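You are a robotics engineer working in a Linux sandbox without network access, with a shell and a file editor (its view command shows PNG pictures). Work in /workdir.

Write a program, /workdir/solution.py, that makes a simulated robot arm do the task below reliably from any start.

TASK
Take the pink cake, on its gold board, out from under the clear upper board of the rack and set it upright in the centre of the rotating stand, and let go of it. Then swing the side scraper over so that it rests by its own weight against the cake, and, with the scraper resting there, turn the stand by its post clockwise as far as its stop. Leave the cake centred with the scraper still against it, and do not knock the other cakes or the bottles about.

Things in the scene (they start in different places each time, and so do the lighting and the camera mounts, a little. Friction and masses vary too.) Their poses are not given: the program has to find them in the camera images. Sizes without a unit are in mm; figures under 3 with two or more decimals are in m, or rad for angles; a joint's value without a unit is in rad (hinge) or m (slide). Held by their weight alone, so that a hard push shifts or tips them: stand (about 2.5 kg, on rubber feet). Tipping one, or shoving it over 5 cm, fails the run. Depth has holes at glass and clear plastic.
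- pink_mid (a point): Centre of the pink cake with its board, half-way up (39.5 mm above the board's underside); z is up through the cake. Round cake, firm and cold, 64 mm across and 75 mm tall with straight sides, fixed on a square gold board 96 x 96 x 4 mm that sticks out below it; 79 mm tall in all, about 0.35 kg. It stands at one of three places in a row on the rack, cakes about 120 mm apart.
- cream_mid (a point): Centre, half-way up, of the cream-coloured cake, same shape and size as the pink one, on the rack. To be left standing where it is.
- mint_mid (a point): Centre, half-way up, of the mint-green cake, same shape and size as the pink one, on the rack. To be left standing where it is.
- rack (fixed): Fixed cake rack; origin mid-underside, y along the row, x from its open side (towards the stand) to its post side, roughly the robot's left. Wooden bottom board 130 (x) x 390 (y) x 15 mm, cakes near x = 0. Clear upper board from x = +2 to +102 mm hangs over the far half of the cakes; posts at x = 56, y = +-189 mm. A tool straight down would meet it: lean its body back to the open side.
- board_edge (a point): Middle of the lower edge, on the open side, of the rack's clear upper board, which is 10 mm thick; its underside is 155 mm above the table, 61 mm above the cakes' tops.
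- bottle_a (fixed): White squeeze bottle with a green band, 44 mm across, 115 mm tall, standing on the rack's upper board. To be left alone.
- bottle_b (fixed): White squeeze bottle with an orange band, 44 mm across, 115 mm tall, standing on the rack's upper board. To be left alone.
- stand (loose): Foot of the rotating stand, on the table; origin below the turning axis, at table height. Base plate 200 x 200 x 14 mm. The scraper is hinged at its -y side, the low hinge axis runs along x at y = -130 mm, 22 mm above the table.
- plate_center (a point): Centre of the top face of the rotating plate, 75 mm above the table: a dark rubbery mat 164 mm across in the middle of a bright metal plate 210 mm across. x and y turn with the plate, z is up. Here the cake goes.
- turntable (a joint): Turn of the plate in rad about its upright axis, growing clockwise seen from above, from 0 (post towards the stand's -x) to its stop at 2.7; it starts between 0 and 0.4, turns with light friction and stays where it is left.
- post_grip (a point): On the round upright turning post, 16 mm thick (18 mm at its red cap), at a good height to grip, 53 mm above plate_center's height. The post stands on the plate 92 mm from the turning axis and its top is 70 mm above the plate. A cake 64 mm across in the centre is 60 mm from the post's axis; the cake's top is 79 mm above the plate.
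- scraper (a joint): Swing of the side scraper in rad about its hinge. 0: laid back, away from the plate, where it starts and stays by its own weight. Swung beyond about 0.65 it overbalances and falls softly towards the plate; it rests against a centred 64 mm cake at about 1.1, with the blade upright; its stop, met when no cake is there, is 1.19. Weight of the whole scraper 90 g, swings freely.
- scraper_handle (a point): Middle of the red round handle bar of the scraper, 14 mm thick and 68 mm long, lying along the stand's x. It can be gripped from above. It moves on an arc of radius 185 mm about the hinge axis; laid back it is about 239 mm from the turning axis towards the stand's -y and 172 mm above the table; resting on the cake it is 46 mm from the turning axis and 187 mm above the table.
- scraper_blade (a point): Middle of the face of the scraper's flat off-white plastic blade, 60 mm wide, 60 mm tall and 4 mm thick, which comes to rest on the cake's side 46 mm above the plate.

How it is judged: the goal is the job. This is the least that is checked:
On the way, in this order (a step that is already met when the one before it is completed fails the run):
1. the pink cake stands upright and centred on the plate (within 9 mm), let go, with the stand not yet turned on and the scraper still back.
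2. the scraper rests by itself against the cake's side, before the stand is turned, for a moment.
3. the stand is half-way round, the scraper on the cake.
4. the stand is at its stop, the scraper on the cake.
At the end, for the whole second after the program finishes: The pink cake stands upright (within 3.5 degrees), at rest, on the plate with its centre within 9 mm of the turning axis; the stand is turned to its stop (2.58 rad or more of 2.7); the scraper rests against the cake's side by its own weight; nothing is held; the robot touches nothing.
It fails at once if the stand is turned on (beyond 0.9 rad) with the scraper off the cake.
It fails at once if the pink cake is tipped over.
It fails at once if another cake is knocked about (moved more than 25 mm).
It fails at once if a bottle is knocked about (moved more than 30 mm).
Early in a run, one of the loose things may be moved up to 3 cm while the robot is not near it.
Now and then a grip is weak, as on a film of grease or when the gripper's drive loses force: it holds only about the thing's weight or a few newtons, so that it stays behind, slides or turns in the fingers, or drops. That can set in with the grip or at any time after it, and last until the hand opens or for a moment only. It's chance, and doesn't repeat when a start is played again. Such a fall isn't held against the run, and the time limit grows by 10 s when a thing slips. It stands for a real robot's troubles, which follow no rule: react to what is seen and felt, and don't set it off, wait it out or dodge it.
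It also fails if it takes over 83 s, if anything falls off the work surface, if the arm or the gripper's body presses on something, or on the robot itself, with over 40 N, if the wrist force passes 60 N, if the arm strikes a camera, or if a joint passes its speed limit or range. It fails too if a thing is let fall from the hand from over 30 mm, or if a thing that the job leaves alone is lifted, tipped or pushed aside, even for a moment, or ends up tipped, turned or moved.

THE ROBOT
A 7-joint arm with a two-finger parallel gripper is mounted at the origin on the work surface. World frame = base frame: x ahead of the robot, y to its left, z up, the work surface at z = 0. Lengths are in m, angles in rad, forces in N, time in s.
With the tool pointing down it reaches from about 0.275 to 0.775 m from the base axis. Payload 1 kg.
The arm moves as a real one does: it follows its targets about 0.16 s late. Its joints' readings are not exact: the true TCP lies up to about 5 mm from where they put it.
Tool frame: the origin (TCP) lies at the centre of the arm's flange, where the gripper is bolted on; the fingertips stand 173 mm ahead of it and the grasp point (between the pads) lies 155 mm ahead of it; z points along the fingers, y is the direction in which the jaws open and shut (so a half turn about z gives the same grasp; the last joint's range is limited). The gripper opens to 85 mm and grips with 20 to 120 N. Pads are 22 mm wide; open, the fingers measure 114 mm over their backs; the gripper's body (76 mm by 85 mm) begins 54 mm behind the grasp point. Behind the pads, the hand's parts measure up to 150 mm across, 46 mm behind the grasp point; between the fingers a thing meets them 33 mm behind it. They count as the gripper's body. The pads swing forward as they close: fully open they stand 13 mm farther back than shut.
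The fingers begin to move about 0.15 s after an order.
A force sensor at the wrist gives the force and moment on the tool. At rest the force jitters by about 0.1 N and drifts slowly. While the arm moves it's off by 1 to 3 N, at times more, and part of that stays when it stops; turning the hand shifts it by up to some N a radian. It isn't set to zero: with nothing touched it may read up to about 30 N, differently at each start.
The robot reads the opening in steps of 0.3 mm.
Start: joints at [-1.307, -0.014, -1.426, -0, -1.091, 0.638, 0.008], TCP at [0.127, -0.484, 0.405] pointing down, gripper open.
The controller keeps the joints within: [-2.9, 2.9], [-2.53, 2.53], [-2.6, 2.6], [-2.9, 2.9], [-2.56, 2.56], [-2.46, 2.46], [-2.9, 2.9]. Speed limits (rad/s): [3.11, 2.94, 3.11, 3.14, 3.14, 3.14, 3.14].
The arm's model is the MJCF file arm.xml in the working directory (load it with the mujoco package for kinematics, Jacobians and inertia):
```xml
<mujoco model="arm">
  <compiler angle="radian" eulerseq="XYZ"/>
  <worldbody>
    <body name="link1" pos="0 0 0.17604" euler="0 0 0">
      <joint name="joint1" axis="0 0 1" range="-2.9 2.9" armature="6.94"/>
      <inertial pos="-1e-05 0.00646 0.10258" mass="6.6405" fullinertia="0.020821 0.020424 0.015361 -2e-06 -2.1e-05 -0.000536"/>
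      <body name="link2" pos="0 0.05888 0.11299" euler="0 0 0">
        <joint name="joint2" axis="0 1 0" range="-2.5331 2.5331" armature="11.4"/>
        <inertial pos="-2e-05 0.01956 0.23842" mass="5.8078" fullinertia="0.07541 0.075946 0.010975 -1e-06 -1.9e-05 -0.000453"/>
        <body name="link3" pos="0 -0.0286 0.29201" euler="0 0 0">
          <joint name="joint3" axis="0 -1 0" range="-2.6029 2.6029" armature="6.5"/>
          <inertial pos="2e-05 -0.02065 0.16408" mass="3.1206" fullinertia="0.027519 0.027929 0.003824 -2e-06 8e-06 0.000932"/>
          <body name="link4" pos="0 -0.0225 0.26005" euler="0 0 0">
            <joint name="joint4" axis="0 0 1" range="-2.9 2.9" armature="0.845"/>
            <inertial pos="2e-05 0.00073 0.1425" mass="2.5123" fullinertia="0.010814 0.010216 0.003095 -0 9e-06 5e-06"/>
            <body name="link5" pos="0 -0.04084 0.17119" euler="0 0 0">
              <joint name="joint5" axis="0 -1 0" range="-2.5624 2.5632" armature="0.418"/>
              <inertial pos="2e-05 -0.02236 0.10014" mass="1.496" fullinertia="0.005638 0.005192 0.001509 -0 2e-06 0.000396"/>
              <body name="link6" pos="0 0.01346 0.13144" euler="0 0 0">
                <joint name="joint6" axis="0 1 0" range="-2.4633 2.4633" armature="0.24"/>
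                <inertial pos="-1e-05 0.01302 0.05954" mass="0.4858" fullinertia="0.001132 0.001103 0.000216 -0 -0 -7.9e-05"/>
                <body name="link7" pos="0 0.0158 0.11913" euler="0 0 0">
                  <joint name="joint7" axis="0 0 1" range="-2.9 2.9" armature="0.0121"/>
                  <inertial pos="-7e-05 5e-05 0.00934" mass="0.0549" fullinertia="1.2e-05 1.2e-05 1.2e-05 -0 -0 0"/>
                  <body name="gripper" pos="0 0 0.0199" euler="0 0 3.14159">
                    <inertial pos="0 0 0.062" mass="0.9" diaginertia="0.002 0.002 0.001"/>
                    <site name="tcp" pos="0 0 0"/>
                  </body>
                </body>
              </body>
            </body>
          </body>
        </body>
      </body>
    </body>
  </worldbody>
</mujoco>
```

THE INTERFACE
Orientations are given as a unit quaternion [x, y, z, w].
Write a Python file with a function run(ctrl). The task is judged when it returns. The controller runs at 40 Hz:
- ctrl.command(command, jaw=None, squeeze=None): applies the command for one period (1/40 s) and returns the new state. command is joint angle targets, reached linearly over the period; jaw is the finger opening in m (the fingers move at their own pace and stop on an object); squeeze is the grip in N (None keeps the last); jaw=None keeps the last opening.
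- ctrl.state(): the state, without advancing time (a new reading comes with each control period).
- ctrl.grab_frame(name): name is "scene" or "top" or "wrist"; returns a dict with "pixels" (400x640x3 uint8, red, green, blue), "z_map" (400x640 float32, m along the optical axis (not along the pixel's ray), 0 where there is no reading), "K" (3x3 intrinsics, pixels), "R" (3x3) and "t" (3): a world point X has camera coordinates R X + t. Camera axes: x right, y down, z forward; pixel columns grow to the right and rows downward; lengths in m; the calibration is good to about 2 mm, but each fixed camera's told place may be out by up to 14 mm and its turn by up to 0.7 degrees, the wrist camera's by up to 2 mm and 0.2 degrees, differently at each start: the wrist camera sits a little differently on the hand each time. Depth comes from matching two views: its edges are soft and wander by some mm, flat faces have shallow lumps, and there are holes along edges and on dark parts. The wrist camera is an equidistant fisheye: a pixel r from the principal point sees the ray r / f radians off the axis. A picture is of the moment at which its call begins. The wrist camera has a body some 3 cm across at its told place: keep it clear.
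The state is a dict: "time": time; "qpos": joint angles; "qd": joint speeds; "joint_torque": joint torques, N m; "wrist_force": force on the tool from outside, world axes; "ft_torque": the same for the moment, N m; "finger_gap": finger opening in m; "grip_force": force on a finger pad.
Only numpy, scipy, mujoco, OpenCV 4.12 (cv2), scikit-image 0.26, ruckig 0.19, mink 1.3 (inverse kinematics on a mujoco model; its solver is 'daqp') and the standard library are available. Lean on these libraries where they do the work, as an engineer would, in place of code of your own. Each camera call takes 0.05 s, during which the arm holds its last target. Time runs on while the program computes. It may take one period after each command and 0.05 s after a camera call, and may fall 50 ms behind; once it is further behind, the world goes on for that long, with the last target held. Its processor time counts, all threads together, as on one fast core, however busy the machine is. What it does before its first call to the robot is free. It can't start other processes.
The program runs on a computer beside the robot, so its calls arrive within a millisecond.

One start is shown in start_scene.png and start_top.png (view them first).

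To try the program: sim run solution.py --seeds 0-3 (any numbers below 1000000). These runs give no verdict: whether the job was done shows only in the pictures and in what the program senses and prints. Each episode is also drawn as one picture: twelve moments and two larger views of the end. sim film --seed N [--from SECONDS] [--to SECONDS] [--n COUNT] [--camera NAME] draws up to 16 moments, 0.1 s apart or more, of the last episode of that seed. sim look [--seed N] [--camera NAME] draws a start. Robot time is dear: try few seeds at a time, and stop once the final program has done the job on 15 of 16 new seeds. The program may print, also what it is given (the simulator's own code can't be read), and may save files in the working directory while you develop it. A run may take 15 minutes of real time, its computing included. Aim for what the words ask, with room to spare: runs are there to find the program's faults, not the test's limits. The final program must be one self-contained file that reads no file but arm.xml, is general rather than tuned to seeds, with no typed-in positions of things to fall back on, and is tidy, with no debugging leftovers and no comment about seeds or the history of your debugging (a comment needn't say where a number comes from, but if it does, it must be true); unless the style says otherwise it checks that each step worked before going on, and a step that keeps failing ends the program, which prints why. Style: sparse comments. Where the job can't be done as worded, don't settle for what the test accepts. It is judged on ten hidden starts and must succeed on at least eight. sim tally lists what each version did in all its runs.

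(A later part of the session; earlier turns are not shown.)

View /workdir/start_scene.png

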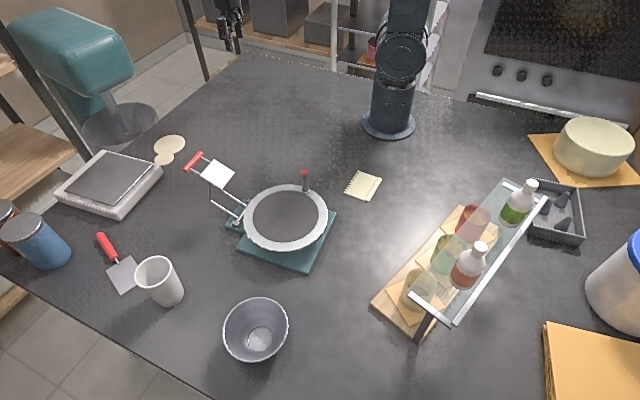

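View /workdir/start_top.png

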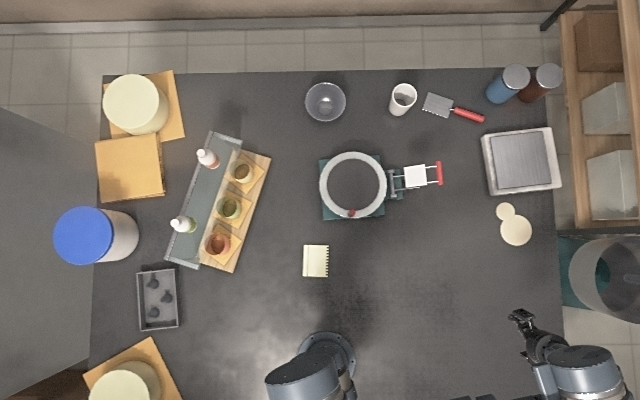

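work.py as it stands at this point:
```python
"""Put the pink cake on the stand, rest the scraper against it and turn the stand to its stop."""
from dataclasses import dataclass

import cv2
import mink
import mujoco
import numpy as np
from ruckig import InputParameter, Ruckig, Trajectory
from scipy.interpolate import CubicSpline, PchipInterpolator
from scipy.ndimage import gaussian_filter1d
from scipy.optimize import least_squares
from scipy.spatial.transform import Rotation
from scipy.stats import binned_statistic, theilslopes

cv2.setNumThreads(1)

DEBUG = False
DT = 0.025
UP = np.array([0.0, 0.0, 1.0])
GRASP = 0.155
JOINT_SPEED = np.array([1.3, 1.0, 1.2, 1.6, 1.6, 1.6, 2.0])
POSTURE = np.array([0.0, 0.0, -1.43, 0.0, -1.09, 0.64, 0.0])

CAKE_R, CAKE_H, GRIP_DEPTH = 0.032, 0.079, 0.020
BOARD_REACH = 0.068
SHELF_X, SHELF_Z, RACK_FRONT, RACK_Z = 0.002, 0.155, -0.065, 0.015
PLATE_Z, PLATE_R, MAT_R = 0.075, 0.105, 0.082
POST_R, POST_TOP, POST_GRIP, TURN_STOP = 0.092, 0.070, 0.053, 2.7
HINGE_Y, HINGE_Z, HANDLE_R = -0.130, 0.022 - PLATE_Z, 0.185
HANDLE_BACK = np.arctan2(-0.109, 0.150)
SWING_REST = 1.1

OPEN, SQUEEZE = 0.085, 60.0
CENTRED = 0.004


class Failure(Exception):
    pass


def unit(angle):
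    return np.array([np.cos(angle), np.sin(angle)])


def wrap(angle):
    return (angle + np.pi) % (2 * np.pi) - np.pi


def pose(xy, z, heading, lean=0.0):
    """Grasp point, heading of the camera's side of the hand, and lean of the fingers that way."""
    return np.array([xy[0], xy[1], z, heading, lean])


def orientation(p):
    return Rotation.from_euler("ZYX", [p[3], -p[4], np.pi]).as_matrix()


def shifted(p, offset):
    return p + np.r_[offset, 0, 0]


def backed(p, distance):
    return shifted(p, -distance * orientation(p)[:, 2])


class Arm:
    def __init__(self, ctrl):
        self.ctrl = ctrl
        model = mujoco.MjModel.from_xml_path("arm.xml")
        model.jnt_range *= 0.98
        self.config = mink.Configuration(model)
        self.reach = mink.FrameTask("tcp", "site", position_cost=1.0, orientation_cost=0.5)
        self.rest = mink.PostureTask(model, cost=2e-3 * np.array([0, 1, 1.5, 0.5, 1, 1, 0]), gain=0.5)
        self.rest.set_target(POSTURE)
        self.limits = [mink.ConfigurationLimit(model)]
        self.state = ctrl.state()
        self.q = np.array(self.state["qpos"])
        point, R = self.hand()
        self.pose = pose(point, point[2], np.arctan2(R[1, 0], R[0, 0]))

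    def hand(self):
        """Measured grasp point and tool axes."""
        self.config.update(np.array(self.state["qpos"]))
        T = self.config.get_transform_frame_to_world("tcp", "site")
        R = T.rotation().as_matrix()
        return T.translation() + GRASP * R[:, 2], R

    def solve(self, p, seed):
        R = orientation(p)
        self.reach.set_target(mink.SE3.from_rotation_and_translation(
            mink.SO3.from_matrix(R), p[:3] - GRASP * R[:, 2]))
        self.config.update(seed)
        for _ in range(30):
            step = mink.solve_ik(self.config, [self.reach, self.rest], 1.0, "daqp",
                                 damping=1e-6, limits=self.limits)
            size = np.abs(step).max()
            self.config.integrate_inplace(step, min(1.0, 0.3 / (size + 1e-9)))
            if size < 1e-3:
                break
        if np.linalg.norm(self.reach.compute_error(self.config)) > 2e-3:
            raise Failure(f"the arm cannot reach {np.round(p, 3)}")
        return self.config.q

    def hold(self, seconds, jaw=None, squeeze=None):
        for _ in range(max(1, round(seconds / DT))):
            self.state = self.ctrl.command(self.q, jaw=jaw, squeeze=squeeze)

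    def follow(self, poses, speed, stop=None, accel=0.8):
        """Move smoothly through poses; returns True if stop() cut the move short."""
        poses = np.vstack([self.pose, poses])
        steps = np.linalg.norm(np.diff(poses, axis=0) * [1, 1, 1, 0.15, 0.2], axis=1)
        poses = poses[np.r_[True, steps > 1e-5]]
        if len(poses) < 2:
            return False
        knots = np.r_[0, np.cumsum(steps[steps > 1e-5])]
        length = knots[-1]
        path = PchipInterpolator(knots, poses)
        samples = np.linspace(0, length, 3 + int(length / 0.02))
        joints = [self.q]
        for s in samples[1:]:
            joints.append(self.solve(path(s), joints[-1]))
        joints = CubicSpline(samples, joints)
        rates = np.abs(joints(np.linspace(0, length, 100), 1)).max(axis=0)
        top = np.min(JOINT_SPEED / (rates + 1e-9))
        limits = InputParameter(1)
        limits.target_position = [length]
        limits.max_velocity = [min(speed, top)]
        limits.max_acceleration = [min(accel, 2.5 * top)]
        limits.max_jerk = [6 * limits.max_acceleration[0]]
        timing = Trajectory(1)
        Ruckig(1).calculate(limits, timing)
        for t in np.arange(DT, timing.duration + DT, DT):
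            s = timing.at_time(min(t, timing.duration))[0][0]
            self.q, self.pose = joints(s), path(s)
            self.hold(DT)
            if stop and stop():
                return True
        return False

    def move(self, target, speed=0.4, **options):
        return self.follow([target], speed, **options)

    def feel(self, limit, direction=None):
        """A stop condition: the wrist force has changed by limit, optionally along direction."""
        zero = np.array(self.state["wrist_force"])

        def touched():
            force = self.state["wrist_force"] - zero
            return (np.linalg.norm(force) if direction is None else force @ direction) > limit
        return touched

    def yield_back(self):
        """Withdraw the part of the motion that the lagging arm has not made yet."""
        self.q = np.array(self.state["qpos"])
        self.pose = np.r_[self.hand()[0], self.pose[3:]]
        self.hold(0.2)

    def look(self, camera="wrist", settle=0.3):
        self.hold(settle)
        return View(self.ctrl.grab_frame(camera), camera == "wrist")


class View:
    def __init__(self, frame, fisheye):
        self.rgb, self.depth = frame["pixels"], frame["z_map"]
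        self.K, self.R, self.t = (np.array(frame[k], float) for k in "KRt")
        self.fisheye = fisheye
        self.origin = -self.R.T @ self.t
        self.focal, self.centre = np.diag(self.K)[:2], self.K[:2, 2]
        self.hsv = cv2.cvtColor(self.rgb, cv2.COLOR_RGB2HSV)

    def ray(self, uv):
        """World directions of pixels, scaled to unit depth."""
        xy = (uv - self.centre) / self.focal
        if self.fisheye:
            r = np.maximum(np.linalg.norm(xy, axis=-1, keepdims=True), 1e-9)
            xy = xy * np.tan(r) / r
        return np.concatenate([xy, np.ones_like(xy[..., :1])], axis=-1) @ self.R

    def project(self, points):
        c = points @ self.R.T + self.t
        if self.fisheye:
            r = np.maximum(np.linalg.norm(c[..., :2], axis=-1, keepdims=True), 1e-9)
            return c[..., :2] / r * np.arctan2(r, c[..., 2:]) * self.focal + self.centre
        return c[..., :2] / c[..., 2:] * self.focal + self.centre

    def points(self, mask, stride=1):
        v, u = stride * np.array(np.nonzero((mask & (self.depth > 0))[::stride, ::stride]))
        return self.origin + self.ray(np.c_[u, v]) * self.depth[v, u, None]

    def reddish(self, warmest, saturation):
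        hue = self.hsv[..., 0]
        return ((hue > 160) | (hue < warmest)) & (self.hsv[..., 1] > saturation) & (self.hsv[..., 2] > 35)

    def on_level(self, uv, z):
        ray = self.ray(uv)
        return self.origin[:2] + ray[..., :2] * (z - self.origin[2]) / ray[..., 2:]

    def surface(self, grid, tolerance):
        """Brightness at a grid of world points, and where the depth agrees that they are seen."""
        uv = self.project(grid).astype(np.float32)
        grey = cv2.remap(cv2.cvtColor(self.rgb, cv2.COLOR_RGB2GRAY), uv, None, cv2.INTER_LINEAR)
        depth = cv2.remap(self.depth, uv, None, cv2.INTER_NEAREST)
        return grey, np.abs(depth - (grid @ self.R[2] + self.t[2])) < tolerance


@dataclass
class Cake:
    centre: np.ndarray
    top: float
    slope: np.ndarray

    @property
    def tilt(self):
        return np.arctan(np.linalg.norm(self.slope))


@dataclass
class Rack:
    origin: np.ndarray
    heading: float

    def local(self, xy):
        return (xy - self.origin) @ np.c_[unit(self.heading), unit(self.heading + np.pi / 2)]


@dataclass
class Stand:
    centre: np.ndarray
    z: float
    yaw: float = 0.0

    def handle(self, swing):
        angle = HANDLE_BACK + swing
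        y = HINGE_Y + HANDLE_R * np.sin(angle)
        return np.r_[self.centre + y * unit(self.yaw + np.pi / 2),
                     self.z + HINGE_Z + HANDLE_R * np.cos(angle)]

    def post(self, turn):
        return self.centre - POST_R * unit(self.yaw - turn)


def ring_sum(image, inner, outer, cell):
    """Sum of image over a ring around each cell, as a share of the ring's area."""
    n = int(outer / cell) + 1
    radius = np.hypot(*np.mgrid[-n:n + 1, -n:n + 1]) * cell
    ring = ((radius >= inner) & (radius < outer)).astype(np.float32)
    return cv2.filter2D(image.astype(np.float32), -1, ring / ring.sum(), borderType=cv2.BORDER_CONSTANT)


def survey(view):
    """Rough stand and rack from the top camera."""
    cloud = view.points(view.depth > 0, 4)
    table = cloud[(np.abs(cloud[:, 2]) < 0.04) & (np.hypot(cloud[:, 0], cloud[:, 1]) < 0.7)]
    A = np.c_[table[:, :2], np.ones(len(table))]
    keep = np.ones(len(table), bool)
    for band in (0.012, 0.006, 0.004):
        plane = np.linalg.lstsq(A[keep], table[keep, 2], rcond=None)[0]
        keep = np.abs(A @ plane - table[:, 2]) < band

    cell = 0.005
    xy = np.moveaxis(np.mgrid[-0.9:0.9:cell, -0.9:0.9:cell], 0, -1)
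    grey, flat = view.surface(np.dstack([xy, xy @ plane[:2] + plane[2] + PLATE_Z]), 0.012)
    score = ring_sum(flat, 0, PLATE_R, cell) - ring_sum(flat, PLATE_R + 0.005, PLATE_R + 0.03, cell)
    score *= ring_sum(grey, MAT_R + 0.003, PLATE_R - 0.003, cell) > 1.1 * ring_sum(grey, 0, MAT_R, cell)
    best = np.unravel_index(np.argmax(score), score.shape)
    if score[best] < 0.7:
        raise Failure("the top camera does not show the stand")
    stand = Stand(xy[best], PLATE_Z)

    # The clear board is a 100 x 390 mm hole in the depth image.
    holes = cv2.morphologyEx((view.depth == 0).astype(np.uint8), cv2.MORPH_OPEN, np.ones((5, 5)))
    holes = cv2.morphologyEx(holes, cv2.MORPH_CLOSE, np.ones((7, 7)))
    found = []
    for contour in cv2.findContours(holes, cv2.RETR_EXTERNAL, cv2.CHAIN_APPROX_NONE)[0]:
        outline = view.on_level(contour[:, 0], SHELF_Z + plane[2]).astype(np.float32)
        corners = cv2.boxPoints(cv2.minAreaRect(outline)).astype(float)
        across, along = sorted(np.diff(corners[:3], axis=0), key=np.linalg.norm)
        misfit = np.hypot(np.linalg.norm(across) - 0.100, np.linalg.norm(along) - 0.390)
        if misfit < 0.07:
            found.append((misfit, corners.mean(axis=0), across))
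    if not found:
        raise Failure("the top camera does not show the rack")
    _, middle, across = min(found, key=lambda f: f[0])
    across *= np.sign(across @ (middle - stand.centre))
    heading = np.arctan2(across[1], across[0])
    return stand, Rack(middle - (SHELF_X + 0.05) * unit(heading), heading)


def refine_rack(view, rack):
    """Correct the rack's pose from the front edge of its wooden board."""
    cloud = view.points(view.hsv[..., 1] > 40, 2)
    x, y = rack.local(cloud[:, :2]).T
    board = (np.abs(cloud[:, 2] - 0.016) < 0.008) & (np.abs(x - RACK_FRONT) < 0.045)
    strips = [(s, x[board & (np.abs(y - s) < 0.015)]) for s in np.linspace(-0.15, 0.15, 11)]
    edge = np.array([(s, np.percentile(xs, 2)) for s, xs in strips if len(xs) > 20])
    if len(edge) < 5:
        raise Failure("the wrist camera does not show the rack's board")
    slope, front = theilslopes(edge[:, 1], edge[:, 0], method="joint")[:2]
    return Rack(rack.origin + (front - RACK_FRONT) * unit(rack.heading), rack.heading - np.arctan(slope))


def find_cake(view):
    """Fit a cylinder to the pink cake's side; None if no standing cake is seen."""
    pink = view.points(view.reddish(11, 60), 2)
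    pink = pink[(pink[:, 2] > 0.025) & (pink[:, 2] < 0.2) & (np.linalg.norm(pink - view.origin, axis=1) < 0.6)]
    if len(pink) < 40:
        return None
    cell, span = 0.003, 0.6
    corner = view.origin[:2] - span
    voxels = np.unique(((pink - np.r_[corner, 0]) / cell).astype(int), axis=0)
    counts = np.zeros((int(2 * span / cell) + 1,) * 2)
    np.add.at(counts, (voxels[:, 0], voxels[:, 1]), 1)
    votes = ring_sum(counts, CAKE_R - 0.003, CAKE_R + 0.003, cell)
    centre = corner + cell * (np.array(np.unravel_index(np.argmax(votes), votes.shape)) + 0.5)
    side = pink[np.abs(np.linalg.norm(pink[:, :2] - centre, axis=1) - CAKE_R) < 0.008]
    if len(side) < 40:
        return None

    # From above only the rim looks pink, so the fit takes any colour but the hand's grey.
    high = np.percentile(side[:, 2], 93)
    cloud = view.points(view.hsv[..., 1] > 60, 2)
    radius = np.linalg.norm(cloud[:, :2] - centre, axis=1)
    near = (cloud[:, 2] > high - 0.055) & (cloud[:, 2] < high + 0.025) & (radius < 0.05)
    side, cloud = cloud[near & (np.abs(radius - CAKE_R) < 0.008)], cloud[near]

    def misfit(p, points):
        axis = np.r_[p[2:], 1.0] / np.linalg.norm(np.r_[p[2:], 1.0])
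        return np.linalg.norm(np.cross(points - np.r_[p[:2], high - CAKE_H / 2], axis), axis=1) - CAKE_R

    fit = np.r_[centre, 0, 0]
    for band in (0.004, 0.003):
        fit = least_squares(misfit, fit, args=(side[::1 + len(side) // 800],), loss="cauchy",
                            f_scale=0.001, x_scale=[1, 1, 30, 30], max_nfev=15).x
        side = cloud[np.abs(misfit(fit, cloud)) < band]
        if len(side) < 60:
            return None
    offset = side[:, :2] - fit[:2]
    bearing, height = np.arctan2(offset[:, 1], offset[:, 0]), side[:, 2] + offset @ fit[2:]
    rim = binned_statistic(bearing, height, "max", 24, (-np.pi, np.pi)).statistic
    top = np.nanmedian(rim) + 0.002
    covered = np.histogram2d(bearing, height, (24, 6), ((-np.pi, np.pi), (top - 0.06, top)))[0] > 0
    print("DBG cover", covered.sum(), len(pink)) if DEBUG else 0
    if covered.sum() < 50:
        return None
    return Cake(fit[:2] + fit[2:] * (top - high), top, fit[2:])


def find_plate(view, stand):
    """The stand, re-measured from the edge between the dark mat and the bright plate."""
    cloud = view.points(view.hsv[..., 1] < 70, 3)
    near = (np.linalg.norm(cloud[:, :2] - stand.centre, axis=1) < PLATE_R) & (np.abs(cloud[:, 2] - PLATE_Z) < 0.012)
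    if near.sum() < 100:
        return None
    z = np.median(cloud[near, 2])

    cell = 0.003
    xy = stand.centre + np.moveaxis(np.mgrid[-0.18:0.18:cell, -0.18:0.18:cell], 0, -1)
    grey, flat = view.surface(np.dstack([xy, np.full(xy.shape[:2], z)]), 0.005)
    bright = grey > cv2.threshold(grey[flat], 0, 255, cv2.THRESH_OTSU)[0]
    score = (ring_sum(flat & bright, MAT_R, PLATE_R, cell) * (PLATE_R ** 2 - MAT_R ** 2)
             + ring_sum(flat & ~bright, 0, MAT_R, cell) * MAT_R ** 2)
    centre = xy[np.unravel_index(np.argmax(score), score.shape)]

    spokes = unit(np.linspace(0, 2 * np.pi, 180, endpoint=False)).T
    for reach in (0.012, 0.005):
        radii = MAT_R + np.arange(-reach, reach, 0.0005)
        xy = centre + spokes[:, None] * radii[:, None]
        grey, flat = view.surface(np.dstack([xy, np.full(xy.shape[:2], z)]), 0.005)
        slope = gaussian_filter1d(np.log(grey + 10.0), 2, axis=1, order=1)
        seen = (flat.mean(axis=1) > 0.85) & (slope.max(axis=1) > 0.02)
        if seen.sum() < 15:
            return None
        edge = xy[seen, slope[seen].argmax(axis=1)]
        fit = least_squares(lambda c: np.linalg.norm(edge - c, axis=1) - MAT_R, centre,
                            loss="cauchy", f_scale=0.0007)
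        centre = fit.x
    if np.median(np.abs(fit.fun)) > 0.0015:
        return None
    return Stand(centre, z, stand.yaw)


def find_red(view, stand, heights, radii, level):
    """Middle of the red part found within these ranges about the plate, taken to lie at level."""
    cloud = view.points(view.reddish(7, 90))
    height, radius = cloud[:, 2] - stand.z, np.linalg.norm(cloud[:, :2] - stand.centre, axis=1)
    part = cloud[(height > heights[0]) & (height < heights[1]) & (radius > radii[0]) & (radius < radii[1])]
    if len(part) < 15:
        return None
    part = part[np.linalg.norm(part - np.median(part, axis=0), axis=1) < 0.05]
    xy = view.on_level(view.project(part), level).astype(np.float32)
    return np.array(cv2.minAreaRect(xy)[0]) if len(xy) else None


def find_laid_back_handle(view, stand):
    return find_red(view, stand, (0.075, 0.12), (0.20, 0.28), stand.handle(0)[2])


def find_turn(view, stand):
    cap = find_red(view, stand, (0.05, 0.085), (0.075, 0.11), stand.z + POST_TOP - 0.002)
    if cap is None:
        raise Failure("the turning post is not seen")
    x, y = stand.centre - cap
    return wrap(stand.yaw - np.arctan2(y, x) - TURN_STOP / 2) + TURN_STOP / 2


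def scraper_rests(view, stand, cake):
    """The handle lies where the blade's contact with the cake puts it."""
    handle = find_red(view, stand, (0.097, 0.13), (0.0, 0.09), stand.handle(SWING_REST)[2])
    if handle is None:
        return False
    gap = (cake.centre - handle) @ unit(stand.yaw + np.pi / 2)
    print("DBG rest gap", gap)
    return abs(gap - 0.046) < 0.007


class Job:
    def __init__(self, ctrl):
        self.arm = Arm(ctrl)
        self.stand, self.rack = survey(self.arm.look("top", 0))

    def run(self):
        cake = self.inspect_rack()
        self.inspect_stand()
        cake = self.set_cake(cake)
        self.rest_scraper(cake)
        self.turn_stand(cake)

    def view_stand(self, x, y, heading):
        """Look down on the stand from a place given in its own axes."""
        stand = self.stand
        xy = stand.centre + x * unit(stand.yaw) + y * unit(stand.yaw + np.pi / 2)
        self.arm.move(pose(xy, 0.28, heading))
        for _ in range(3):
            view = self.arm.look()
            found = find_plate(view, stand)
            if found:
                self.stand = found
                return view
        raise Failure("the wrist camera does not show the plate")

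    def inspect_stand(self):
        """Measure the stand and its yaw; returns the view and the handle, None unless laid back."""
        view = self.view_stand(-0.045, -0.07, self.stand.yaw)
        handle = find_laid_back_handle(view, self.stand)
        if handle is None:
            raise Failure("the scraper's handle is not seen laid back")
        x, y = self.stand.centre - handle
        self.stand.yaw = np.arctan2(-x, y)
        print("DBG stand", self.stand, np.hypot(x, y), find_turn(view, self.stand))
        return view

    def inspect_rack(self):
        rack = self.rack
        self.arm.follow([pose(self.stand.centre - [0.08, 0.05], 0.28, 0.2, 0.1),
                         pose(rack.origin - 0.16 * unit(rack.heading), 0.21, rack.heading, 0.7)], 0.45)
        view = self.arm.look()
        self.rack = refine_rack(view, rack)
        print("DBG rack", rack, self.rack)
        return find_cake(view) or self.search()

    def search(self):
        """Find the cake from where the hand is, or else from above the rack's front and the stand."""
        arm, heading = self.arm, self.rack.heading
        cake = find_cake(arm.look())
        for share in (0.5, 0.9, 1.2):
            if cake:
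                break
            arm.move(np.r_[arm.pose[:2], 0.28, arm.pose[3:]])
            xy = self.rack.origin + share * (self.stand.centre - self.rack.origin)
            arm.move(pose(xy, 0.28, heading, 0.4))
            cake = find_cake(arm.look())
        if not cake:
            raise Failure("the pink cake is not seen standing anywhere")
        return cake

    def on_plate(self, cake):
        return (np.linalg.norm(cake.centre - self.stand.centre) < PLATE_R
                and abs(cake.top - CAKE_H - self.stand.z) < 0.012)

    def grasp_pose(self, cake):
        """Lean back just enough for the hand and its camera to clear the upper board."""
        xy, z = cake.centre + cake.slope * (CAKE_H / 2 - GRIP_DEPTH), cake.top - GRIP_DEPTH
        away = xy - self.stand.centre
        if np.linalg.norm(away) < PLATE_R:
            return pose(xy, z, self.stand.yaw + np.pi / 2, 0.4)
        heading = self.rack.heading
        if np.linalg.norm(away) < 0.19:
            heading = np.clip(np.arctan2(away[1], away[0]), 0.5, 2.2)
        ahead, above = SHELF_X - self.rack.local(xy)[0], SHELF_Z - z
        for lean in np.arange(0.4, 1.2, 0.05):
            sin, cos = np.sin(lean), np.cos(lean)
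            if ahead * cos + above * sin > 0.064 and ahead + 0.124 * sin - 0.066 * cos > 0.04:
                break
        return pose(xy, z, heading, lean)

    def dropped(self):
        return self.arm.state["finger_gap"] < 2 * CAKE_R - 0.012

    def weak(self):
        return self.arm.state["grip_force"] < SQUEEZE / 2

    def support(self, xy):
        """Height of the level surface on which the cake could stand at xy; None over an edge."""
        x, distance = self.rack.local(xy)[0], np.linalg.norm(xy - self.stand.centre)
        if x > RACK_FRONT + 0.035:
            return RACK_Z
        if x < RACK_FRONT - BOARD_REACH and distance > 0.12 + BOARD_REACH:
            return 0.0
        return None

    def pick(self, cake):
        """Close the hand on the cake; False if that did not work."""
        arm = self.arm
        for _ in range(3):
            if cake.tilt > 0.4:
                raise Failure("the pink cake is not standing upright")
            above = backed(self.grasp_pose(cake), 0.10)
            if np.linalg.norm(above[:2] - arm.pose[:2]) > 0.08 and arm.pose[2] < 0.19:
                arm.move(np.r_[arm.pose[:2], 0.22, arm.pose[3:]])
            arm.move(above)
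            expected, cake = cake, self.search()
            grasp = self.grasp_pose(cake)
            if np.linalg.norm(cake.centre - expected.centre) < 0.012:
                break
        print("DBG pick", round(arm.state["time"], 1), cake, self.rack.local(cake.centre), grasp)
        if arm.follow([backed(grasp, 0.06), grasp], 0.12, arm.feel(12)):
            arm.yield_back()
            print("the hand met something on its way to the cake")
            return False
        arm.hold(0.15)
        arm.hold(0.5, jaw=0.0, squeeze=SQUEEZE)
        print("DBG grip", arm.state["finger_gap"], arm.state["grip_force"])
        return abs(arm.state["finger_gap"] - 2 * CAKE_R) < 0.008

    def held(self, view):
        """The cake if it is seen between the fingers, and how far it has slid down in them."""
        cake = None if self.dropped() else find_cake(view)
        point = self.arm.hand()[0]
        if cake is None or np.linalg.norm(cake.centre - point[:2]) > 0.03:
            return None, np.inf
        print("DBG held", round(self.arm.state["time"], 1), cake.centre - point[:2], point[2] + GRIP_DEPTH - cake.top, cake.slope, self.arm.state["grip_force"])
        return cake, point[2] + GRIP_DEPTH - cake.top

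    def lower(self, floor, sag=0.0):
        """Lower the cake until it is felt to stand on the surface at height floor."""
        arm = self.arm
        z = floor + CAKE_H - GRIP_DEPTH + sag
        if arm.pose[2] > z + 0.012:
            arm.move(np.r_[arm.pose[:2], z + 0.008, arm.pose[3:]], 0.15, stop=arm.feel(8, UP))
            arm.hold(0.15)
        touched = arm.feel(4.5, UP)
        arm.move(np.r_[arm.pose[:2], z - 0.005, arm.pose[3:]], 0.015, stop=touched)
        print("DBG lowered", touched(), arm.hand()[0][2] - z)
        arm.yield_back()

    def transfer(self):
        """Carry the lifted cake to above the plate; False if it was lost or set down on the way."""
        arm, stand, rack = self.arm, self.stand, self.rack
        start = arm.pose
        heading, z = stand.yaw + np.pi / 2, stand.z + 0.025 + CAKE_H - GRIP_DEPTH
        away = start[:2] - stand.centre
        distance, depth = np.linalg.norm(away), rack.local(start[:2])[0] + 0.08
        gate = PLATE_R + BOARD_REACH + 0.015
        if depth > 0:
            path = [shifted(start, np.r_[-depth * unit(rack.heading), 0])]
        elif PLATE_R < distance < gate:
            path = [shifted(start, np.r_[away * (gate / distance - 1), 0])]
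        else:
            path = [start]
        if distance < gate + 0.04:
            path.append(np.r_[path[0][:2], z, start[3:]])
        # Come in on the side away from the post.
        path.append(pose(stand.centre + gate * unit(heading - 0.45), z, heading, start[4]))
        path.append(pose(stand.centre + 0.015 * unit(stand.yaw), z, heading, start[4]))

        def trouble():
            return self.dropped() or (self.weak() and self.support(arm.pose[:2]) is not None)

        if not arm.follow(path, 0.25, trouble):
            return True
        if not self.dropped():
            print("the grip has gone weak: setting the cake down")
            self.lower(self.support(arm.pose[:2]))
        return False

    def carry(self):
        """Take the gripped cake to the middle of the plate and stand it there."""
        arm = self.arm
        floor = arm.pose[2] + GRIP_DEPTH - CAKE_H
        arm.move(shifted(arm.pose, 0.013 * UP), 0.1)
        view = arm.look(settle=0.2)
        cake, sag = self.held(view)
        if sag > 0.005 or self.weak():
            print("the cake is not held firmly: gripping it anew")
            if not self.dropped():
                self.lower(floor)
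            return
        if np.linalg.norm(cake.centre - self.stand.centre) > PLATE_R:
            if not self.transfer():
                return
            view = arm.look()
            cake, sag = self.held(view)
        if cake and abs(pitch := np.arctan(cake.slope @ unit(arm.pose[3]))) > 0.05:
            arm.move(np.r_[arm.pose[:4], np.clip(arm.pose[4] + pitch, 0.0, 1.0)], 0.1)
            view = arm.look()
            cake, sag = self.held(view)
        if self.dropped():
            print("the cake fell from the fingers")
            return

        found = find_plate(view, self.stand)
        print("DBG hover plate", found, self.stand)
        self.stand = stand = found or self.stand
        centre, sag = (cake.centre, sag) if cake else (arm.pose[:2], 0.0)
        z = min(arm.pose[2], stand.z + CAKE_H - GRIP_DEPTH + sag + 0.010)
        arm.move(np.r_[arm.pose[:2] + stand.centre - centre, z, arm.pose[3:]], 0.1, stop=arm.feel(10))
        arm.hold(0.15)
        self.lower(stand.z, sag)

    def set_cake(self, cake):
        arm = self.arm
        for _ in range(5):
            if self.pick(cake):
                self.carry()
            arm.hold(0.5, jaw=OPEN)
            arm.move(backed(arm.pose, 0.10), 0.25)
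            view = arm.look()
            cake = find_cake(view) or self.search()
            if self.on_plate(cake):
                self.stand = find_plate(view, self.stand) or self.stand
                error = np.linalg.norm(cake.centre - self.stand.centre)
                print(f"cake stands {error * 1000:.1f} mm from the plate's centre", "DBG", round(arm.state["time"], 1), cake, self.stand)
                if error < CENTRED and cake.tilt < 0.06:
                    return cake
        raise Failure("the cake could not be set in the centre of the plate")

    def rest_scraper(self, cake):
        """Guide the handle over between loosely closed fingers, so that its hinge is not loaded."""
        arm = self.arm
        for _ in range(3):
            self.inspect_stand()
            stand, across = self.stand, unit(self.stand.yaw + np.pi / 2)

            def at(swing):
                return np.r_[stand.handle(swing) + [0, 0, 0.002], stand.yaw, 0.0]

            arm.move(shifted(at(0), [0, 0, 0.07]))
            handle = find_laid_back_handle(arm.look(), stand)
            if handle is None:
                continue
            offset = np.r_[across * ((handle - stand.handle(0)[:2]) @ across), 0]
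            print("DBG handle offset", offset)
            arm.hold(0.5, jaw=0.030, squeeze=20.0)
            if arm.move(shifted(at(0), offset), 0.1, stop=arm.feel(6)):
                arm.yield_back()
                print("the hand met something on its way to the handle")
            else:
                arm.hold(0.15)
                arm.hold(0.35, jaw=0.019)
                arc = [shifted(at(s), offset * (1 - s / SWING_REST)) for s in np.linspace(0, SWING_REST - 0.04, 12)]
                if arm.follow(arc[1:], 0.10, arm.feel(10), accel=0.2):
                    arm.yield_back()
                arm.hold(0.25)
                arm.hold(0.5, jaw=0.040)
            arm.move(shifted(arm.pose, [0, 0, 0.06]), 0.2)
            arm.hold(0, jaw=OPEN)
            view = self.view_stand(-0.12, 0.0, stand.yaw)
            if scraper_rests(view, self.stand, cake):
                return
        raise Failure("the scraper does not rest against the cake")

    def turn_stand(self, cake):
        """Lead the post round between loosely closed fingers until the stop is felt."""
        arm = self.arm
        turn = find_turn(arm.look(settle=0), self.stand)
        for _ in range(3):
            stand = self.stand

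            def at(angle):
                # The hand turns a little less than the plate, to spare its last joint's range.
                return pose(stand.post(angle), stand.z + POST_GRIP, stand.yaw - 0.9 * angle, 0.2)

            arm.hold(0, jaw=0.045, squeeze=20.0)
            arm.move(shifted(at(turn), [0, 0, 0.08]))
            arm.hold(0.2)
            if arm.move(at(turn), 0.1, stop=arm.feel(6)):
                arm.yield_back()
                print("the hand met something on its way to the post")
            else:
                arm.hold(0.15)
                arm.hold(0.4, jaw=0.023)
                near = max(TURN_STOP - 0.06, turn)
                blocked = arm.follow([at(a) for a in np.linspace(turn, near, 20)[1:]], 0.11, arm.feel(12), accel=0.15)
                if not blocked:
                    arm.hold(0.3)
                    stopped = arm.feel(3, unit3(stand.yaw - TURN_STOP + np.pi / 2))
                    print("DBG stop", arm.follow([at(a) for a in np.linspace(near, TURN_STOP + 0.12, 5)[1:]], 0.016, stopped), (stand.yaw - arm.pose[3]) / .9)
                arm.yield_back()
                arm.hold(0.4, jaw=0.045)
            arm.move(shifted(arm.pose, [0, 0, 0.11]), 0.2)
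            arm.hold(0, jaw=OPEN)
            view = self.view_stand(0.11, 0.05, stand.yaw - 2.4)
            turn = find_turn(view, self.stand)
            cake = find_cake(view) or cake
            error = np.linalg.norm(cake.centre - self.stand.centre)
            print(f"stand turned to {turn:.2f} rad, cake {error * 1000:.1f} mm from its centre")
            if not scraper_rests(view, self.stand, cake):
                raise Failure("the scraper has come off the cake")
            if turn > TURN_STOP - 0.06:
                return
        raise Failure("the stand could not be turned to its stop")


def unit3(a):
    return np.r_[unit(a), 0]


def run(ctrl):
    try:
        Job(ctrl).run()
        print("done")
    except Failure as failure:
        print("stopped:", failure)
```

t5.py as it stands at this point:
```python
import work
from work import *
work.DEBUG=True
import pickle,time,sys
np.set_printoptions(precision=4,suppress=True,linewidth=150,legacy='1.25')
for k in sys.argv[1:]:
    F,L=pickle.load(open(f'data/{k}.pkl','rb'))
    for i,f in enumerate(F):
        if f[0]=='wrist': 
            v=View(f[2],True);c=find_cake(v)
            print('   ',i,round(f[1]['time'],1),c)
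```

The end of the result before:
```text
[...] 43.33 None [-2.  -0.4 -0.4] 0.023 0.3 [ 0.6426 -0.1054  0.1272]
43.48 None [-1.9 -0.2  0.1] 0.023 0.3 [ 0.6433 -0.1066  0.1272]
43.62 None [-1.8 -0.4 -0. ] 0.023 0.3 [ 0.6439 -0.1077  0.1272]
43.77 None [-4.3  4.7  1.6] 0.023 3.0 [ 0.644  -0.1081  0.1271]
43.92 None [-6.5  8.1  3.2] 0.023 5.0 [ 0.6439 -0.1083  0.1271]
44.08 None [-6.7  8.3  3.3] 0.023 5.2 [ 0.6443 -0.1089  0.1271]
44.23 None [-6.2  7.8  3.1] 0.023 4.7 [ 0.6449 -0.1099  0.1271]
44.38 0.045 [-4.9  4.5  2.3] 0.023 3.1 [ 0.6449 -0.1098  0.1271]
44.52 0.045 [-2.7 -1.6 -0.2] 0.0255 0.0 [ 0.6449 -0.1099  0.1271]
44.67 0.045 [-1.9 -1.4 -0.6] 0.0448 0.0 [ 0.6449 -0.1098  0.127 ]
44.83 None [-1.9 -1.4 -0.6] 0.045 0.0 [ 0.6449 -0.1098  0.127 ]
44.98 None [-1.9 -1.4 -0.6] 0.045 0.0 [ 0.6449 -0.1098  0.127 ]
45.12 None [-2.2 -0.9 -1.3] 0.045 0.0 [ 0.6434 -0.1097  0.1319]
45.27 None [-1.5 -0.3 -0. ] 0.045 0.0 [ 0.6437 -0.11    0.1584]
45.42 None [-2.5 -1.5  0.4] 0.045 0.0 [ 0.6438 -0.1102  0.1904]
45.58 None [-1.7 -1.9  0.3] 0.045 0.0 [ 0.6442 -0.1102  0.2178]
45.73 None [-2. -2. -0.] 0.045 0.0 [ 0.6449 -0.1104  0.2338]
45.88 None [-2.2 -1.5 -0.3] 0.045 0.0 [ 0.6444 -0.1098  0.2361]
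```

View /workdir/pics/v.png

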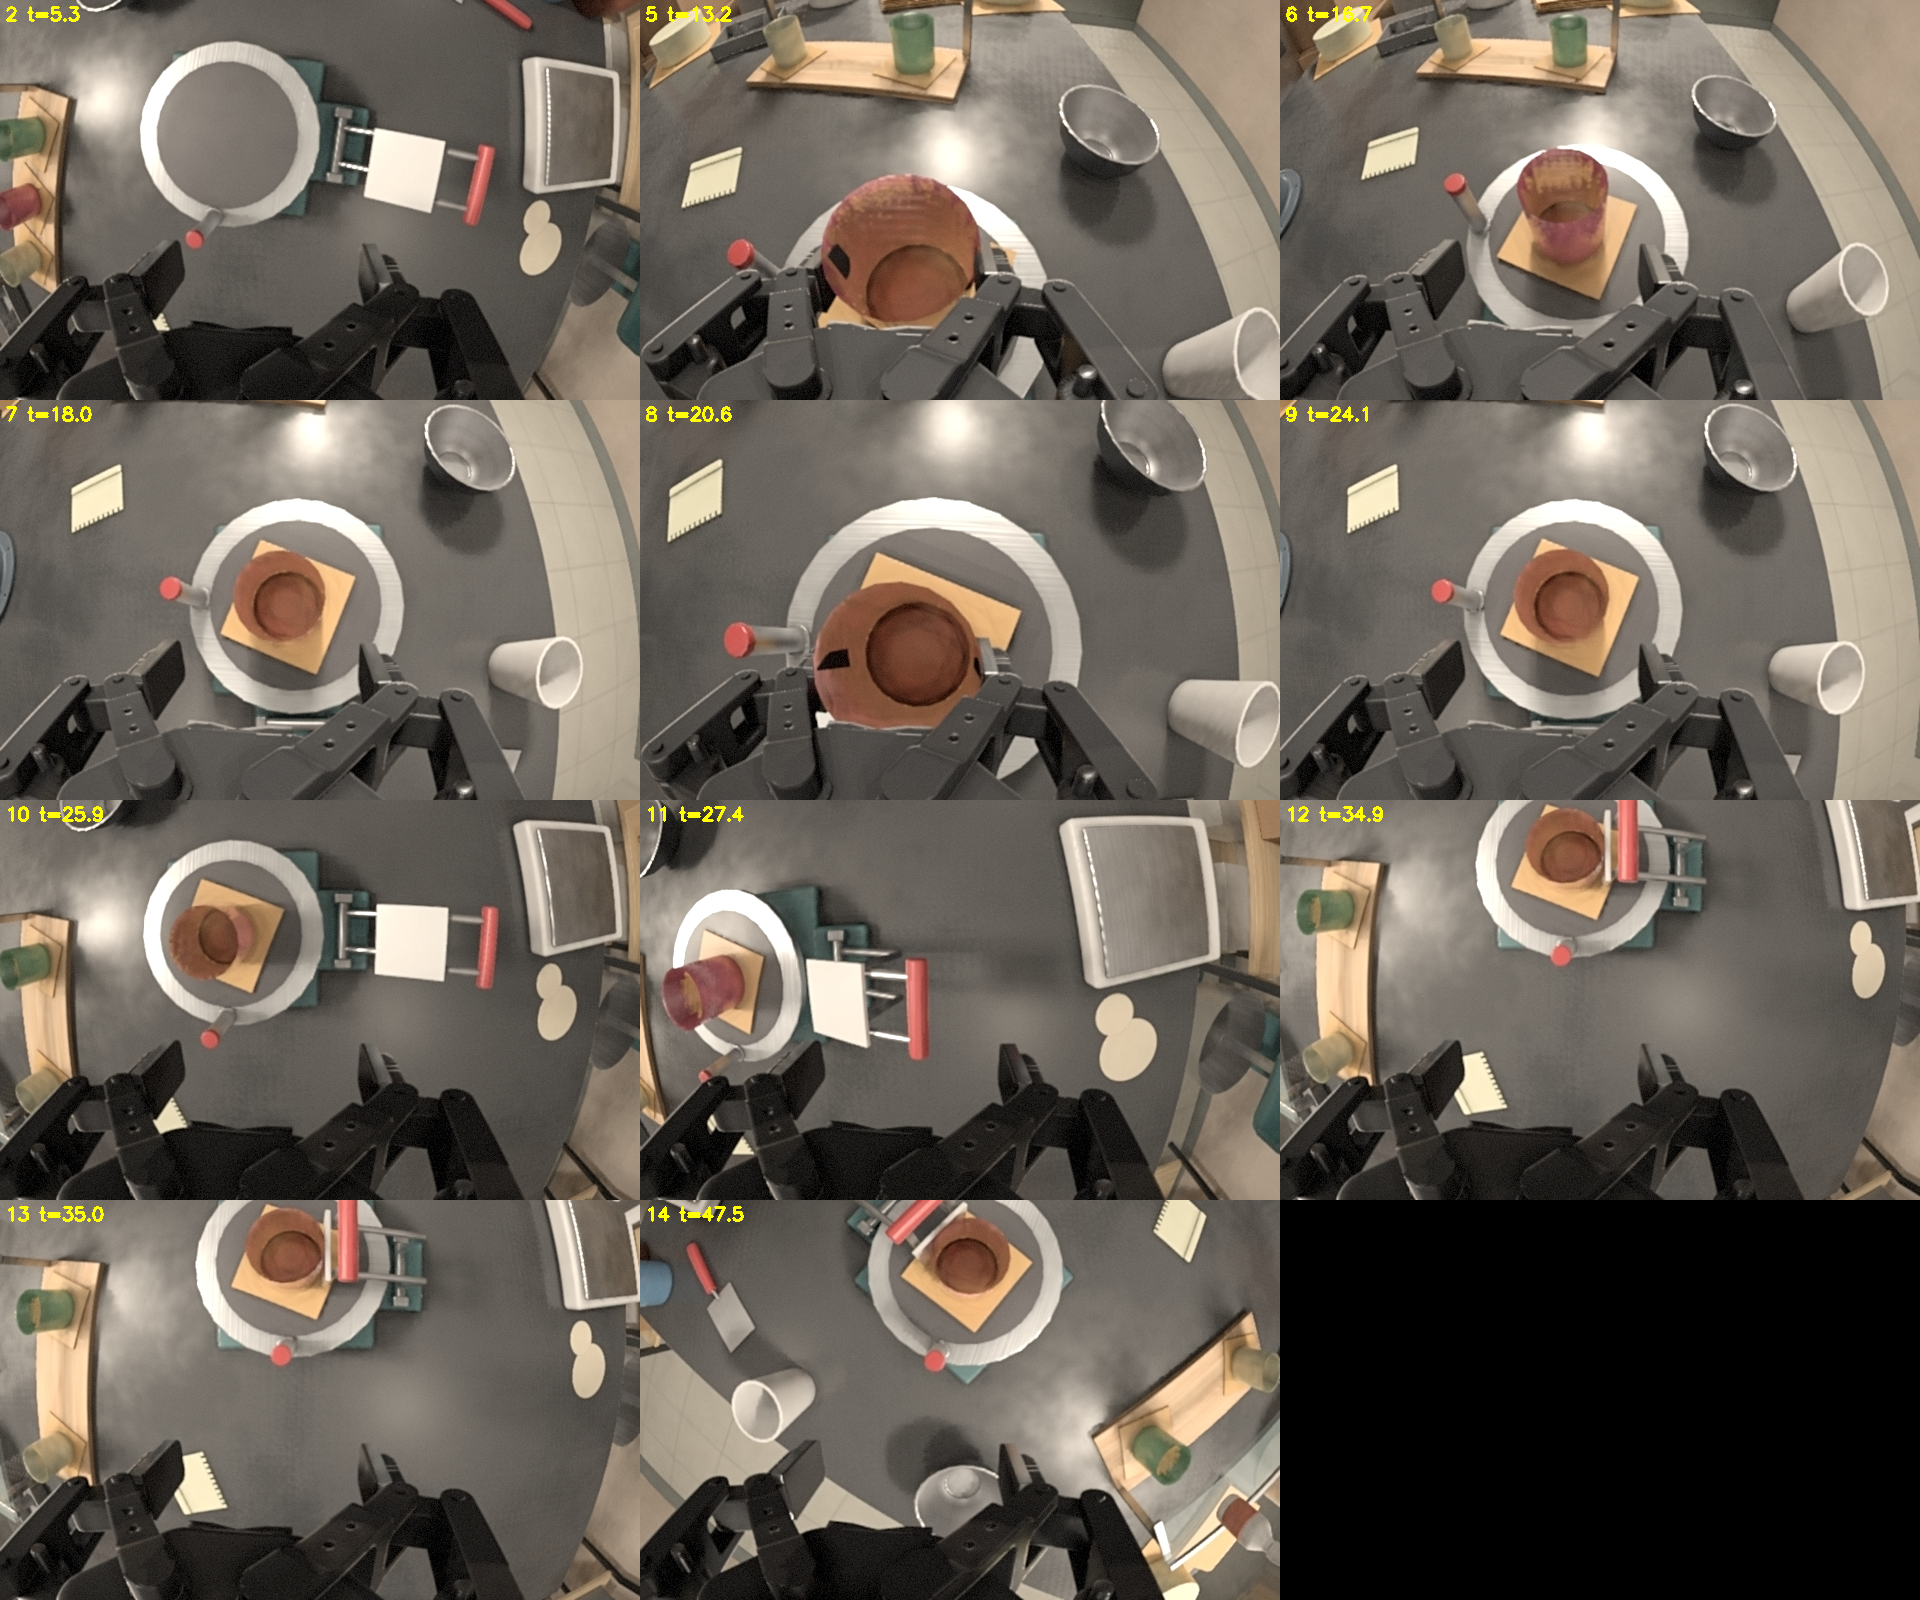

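```bash
cd /workdir; python - <<'E'
s=open('work.py').read()
def rep(a,b):
    global s
    assert a in s,a
    s=s.replace(a,b)
def between(a,b,new):
    global s
    i=s.index(a);j=s.index(b,i);s=s[:i]+new+s[j:]
between("    return Cake(fit[:2] + fit","def find_plate",'''
    # The gold board, where it shows, gives the height better than the thin rim does.
    offset = coloured[:, :2] - (fit[:2] - fit[2:] * CAKE_H / 2)
    height = coloured[:, 2] + offset @ fit[2:] + CAKE_H - 0.004
    board = height[(np.abs(np.linalg.norm(offset, axis=1) - 0.042) < 0.005) & (np.abs(height - top - 0.003) < 0.01)]
    print("DBG board", len(board), np.median(board) - top if len(board) else 0) if DEBUG else 0
    if len(board) > 80:
        top = np.median(board)
    return Cake(fit[:2] + fit[2:] * (top - high), top, fit[2:])


''')
rep('''    cloud = view.points(view.hsv[..., 1] > 60, 2)
    radius = np.linalg.norm(cloud[:, :2] - centre, axis=1)
    near = (cloud[:, 2] > high - 0.055) & (cloud[:, 2] < high + 0.025) & (radius < 0.05)
    side, cloud = cloud[near & (np.abs(radius - CAKE_R) < 0.008)], cloud[near]
''','''    coloured = view.points(view.hsv[..., 1] > 60, 2)
    radius = np.linalg.norm(coloured[:, :2] - centre, axis=1)
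    near = (coloured[:, 2] > high - 0.055) & (coloured[:, 2] < high + 0.025) & (radius < 0.05)
    side, cloud = coloured[near & (np.abs(radius - CAKE_R) < 0.008)], coloured[near]
''')
between("    spokes = unit(","def find_red",'''    spokes = unit(np.linspace(0, 2 * np.pi, 180, endpoint=False)).T
    far = spokes[spokes @ (centre - view.origin[:2]) > 0]

    def edge(directions, radius, sign, reach):
        steps = np.arange(-reach, reach, 0.0005)
        xy = centre + directions[:, None] * (radius + steps[:, None])
        grey, flat = view.surface(np.dstack([xy, np.full(xy.shape[:2], z)]), 0.005)
        slope = sign * gaussian_filter1d(np.log(grey + 10.0), 2, axis=1, order=1)
        on_plate = flat[:, radius + steps < PLATE_R - reach / 2].mean(axis=1) > 0.85
        seen = on_plate & (slope.max(axis=1) > 0.02)
        return np.c_[xy[seen, slope[seen].argmax(axis=1)], np.full(seen.sum(), radius)]

    for reach in (0.012, 0.006):
        points = np.vstack([edge(spokes, MAT_R, 1, reach), edge(far, PLATE_R, -1, reach)])
        if len(points) < 15:
            return None
        fit = least_squares(lambda c: np.linalg.norm(points[:, :2] - c, axis=1) - points[:, 2], centre,
                            loss="cauchy", f_scale=0.0007)
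        centre = fit.x
    normals = (points[:, :2] - centre)[np.abs(fit.fun) < 0.0015] / PLATE_R
    print("DBG plate", len(points), len(normals), np.linalg.eigvalsh(normals.T @ normals)) if DEBUG else 0
    if len(normals) < 0.5 * len(points) or np.linalg.eigvalsh(normals.T @ normals)[0] < 2:
        return None
    return Stand(centre, z, stand.yaw)


''')
rep("from the edge between the dark mat and the bright plate","from the edges of the bright ring around the mat")
rep("self.stand.yaw + np.pi / 2, 0.4)","self.stand.yaw + np.pi / 2, 0.7)")
rep("unit3(stand.yaw - TURN_STOP + np.pi / 2)","np.r_[unit(stand.yaw - TURN_STOP - np.pi / 2), 0]")
between("def unit3","def run(ctrl)","")
rep("self.view_stand(-0.12, 0.0, stand.yaw)","self.view_stand(-0.06, -0.02, stand.yaw)")
rep("self.view_stand(0.11, 0.05, stand.yaw - 2.4)","self.view_stand(0.05, 0.02, stand.yaw - 2.4)")
open('work.py','w').write(s)
E
cat > t6.py <<'E'
import work
from work import *
work.DEBUG=True
import pickle,time,sys
np.set_printoptions(precision=4,suppress=True,linewidth=150,legacy='1.25')
for k in sys.argv[1:]:
    F,L=pickle.load(open(f'data/{k}.pkl','rb'))
    s,r=survey(View(F[0][2],False));s=find_plate(View(F[2][2],True),s)
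    for i,f in enumerate(F):
        if i>1: 
            print('@',i,round(f[1]['time'],1));v=View(f[2],True);c=find_cake(v);p=find_plate(v,s)
            print(c and (c.centre,round(c.top,4)),p and (p.centre,round(p.z,4)))
E
python t6.py r0 r1 r2 | paste -sd' ' | sed 's/@/\n/g; s/DBG//g; s/array//g'
```

```text
 plate 228 228 [74.3581 82.4308] 
 2 5.0  cover 95 698  board 100 0.004813157376459473  plate 229 229 [74.9037 83.4884] (([0.5006, 0.2917]), 0.0955) (([ 0.5347, -0.1035]), 0.0737) 
 3 7.3  cover 135 1606  board 490 0.0014373606842306014 (([0.5029, 0.2886]), 0.0929) None 
 4 9.8  cover 120 3496  board 54 -1.7821032866988107e-05 (([0.5057, 0.2878]), 0.1065) None 
 5 13.0  cover 117 2924  board 44 -1.97067138477669e-05  plate 32 32 [10.5551 18.3641] (([ 0.5515, -0.1017]), 0.1797) (([ 0.5397, -0.1038]), 0.0736) 
 6 16.5  cover 139 1395  board 507 0.0016427597233528157  plate 128 127 [21.5586 68.5663] (([ 0.5328, -0.1036]), 0.1547) (([ 0.5394, -0.1031]), 0.0749) 
 7 17.8  cover 112 1653  board 357 0.00781677857039581  plate 243 243 [83.7737 92.9429] (([ 0.5321, -0.1046]), 0.1536) (([ 0.5385, -0.1037]), 0.0738) 
 8 20.4  cover 133 4275  board 319 0.0015280727934655625  plate 112 111 [29.7781 47.4516] (([ 0.5331, -0.1041]), 0.164) (([ 0.5395, -0.1045]), 0.0742) 
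 9 23.8  cover 115 1779  board 376 0.007191540752897463  plate 243 243 [84.7987 91.1443] (([ 0.5391, -0.104 ]), 0.1535) (([ 0.5386, -0.1038]), 0.0739) 
 10 25.6  cover 131 758  board 339 0.006961233762056818  plate 233 232 [79.4131 81.7068] (([ 0.5351, -0.1031]), 0.1533) (([ 0.5348, -0.1029]), 0.0732) 
 11 27.1  cover 115 1614  board 242 0.001972549068844781  plate 168 161 [39.9281 65.3461] (([ 0.5361, -0.1019]), 0.1554) (([ 0.536 , -0.1015]), 0.0754) 
 12 34.6  cover 126 1012  board 249 0.008430644150057787  plate 153 152 [33.9049 70.9062] (([ 0.5357, -0.1041]), 0.1521) (([ 0.5355, -0.104 ]), 0.0725) 
 13 34.7  cover 123 1014  board 245 0.00674570034100766  plate 152 152 [34.0769 71.1265] (([ 0.5357, -0.104 ]), 0.1525) (([ 0.5355, -0.1039]), 0.0725) 
 14 47.0  cover 106 1156  board 298 0.008478545768683343  plate 170 167 [36.7527 80.298 ] (([ 0.5385, -0.104 ]), 0.1537) (([ 0.5379, -0.1042]), 0.0739)  plate 223 184 [52.4033 73.4598] 
 2 5.3  cover 13 370  plate 221 196 [59.548  74.2926] None (([ 0.563 , -0.1533]), 0.075) 
 3 7.9  cover 138 1551  board 515 0.002638103453334137 (([0.6166, 0.3026]), 0.0951) None 
 4 10.4  cover 116 3381  board 39 0.0004201044970895129 (([0.6169, 0.3032]), 0.107) None 
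 5 13.1  cover 116 2529  board 39 0.0011348657307736487 (([ 0.5772, -0.1491]), 0.1819) None 
 6 16.6  cover 138 1280  board 501 0.002515035644752167  plate 117 97 [18.5607 45.2464] (([ 0.5616, -0.1538]), 0.1562) (([ 0.5668, -0.1551]), 0.0764) 
 7 18.0  cover 112 1247  board 386 0.008232578703173815  plate 217 199 [61.1112 71.707 ] (([ 0.561 , -0.1542]), 0.1556) (([ 0.5656, -0.1548]), 0.0755) 
 8 20.5  cover 133 3410  board 367 0.0037364518127077917  plate 101 98 [27.9449 36.8845] (([ 0.5594, -0.1531]), 0.1635) (([ 0.5658, -0.1554]), 0.0752) 
 9 23.6  cover 112 1236  board 374 0.008296165272032863  plate 232 210 [68.0523 74.0044] (([ 0.5669, -0.1563]), 0.1555) (([ 0.5656, -0.1549]), 0.0755) 
 10 25.4  cover 48 852  plate 230 217 [67.5214 77.435 ] None (([ 0.5635, -0.153 ]), 0.0749) 
 11 26.9  cover 114 2064  board 250 0.0026758895260245996  plate 151 143 [38.5685 49.7509] (([ 0.5661, -0.1541]), 0.1569) (([ 0.5649, -0.1521]), 0.0764) 
 12 34.5  cover 131 982  board 240 0.009899076517507127  plate 127 124 [28.2812 52.4968] (([ 0.5642, -0.1545]), 0.1539) (([ 0.564 , -0.1532]), 0.0742) 
 13 34.5  cover 127 1027  board 235 0.008521396037367401  plate 133 127 [29.0028 53.98  ] (([ 0.5643, -0.1545]), 0.154) (([ 0.5638, -0.1533]), 0.0742) 
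 14 46.9  cover 118 897  board 300 0.010746497630918894  plate 152 136 [30.3274 60.3498] (([ 0.5653, -0.1544]), 0.1555) (([ 0.5668, -0.1554]), 0.0757)  plate 210 169 [51.3435 62.3228] 
 2 5.3  cover 81 505  board 81 0.006123222107883464  plate 211 176 [53.8104 64.3722] (([0.482 , 0.2861]), 0.0935) (([ 0.5735, -0.1203]), 0.0748) 
 3 7.6  cover 136 1454  board 493 0.002801017583124954 (([0.4849, 0.2868]), 0.0935) None 
 4 10.1  cover 116 4628  board 51 -0.00046274833815199146 (([0.4873, 0.2864]), 0.1063) None 
 5 13.2  cover 120 3981  board 55 0.00013997351661249047 (([ 0.5902, -0.1209]), 0.1811) None 
 6 16.7  cover 133 1405  board 520 0.002379853827883305  plate 128 100 [21.0535 48.407 ] (([ 0.572 , -0.1206]), 0.1552) (([ 0.5781, -0.1194]), 0.0753) 
 7 18.0  cover 117 1522  board 368 0.008690752627637577  plate 230 206 [68.8392 76.4742] (([ 0.5713, -0.1216]), 0.1543) (([ 0.5776, -0.1196]), 0.0744) 
 8 20.6  cover 136 4322  board 330 0.004522237576675414  plate 111 103 [28.0414 38.8583] (([ 0.5726, -0.1213]), 0.1641) (([ 0.5778, -0.1202]), 0.0744) 
 9 24.1  cover 113 1687  board 387 0.006201992753746444  plate 217 205 [63.9751 76.4986] (([ 0.5774, -0.1198]), 0.1544) (([ 0.5778, -0.1196]), 0.0746) 
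 10 25.9  cover 130 1129  board 340 0.008062896302180073  plate 219 174 [56.4749 63.8816] (([ 0.5735, -0.1198]), 0.1537) (([ 0.5734, -0.1198]), 0.0739) 
 11 27.4  cover 112 1533  board 241 0.0019027331171756756  plate 155 115 [30.9663 40.9889] (([ 0.5754, -0.1188]), 0.1549) (([ 0.5753, -0.1179]), 0.0751) 
 12 34.9  cover 126 1361  board 241 0.009373571143752452  plate 143 138 [30.664  61.9959] (([ 0.5724, -0.1204]), 0.1535) (([ 0.5738, -0.1205]), 0.0735) 
 13 35.0  cover 125 1378  board 228 0.010998128658820439  plate 132 132 [28.72   57.5649] (([ 0.5723, -0.1203]), 0.1535) (([ 0.5738, -0.1204]), 0.0735) 
 14 47.5  cover 112 1447  board 293 0.009416906877342757  plate 152 142 [30.6588 61.2575] (([ 0.5786, -0.1184]), 0.1557) (([ 0.5775, -0.1196]), 0.0755)
```

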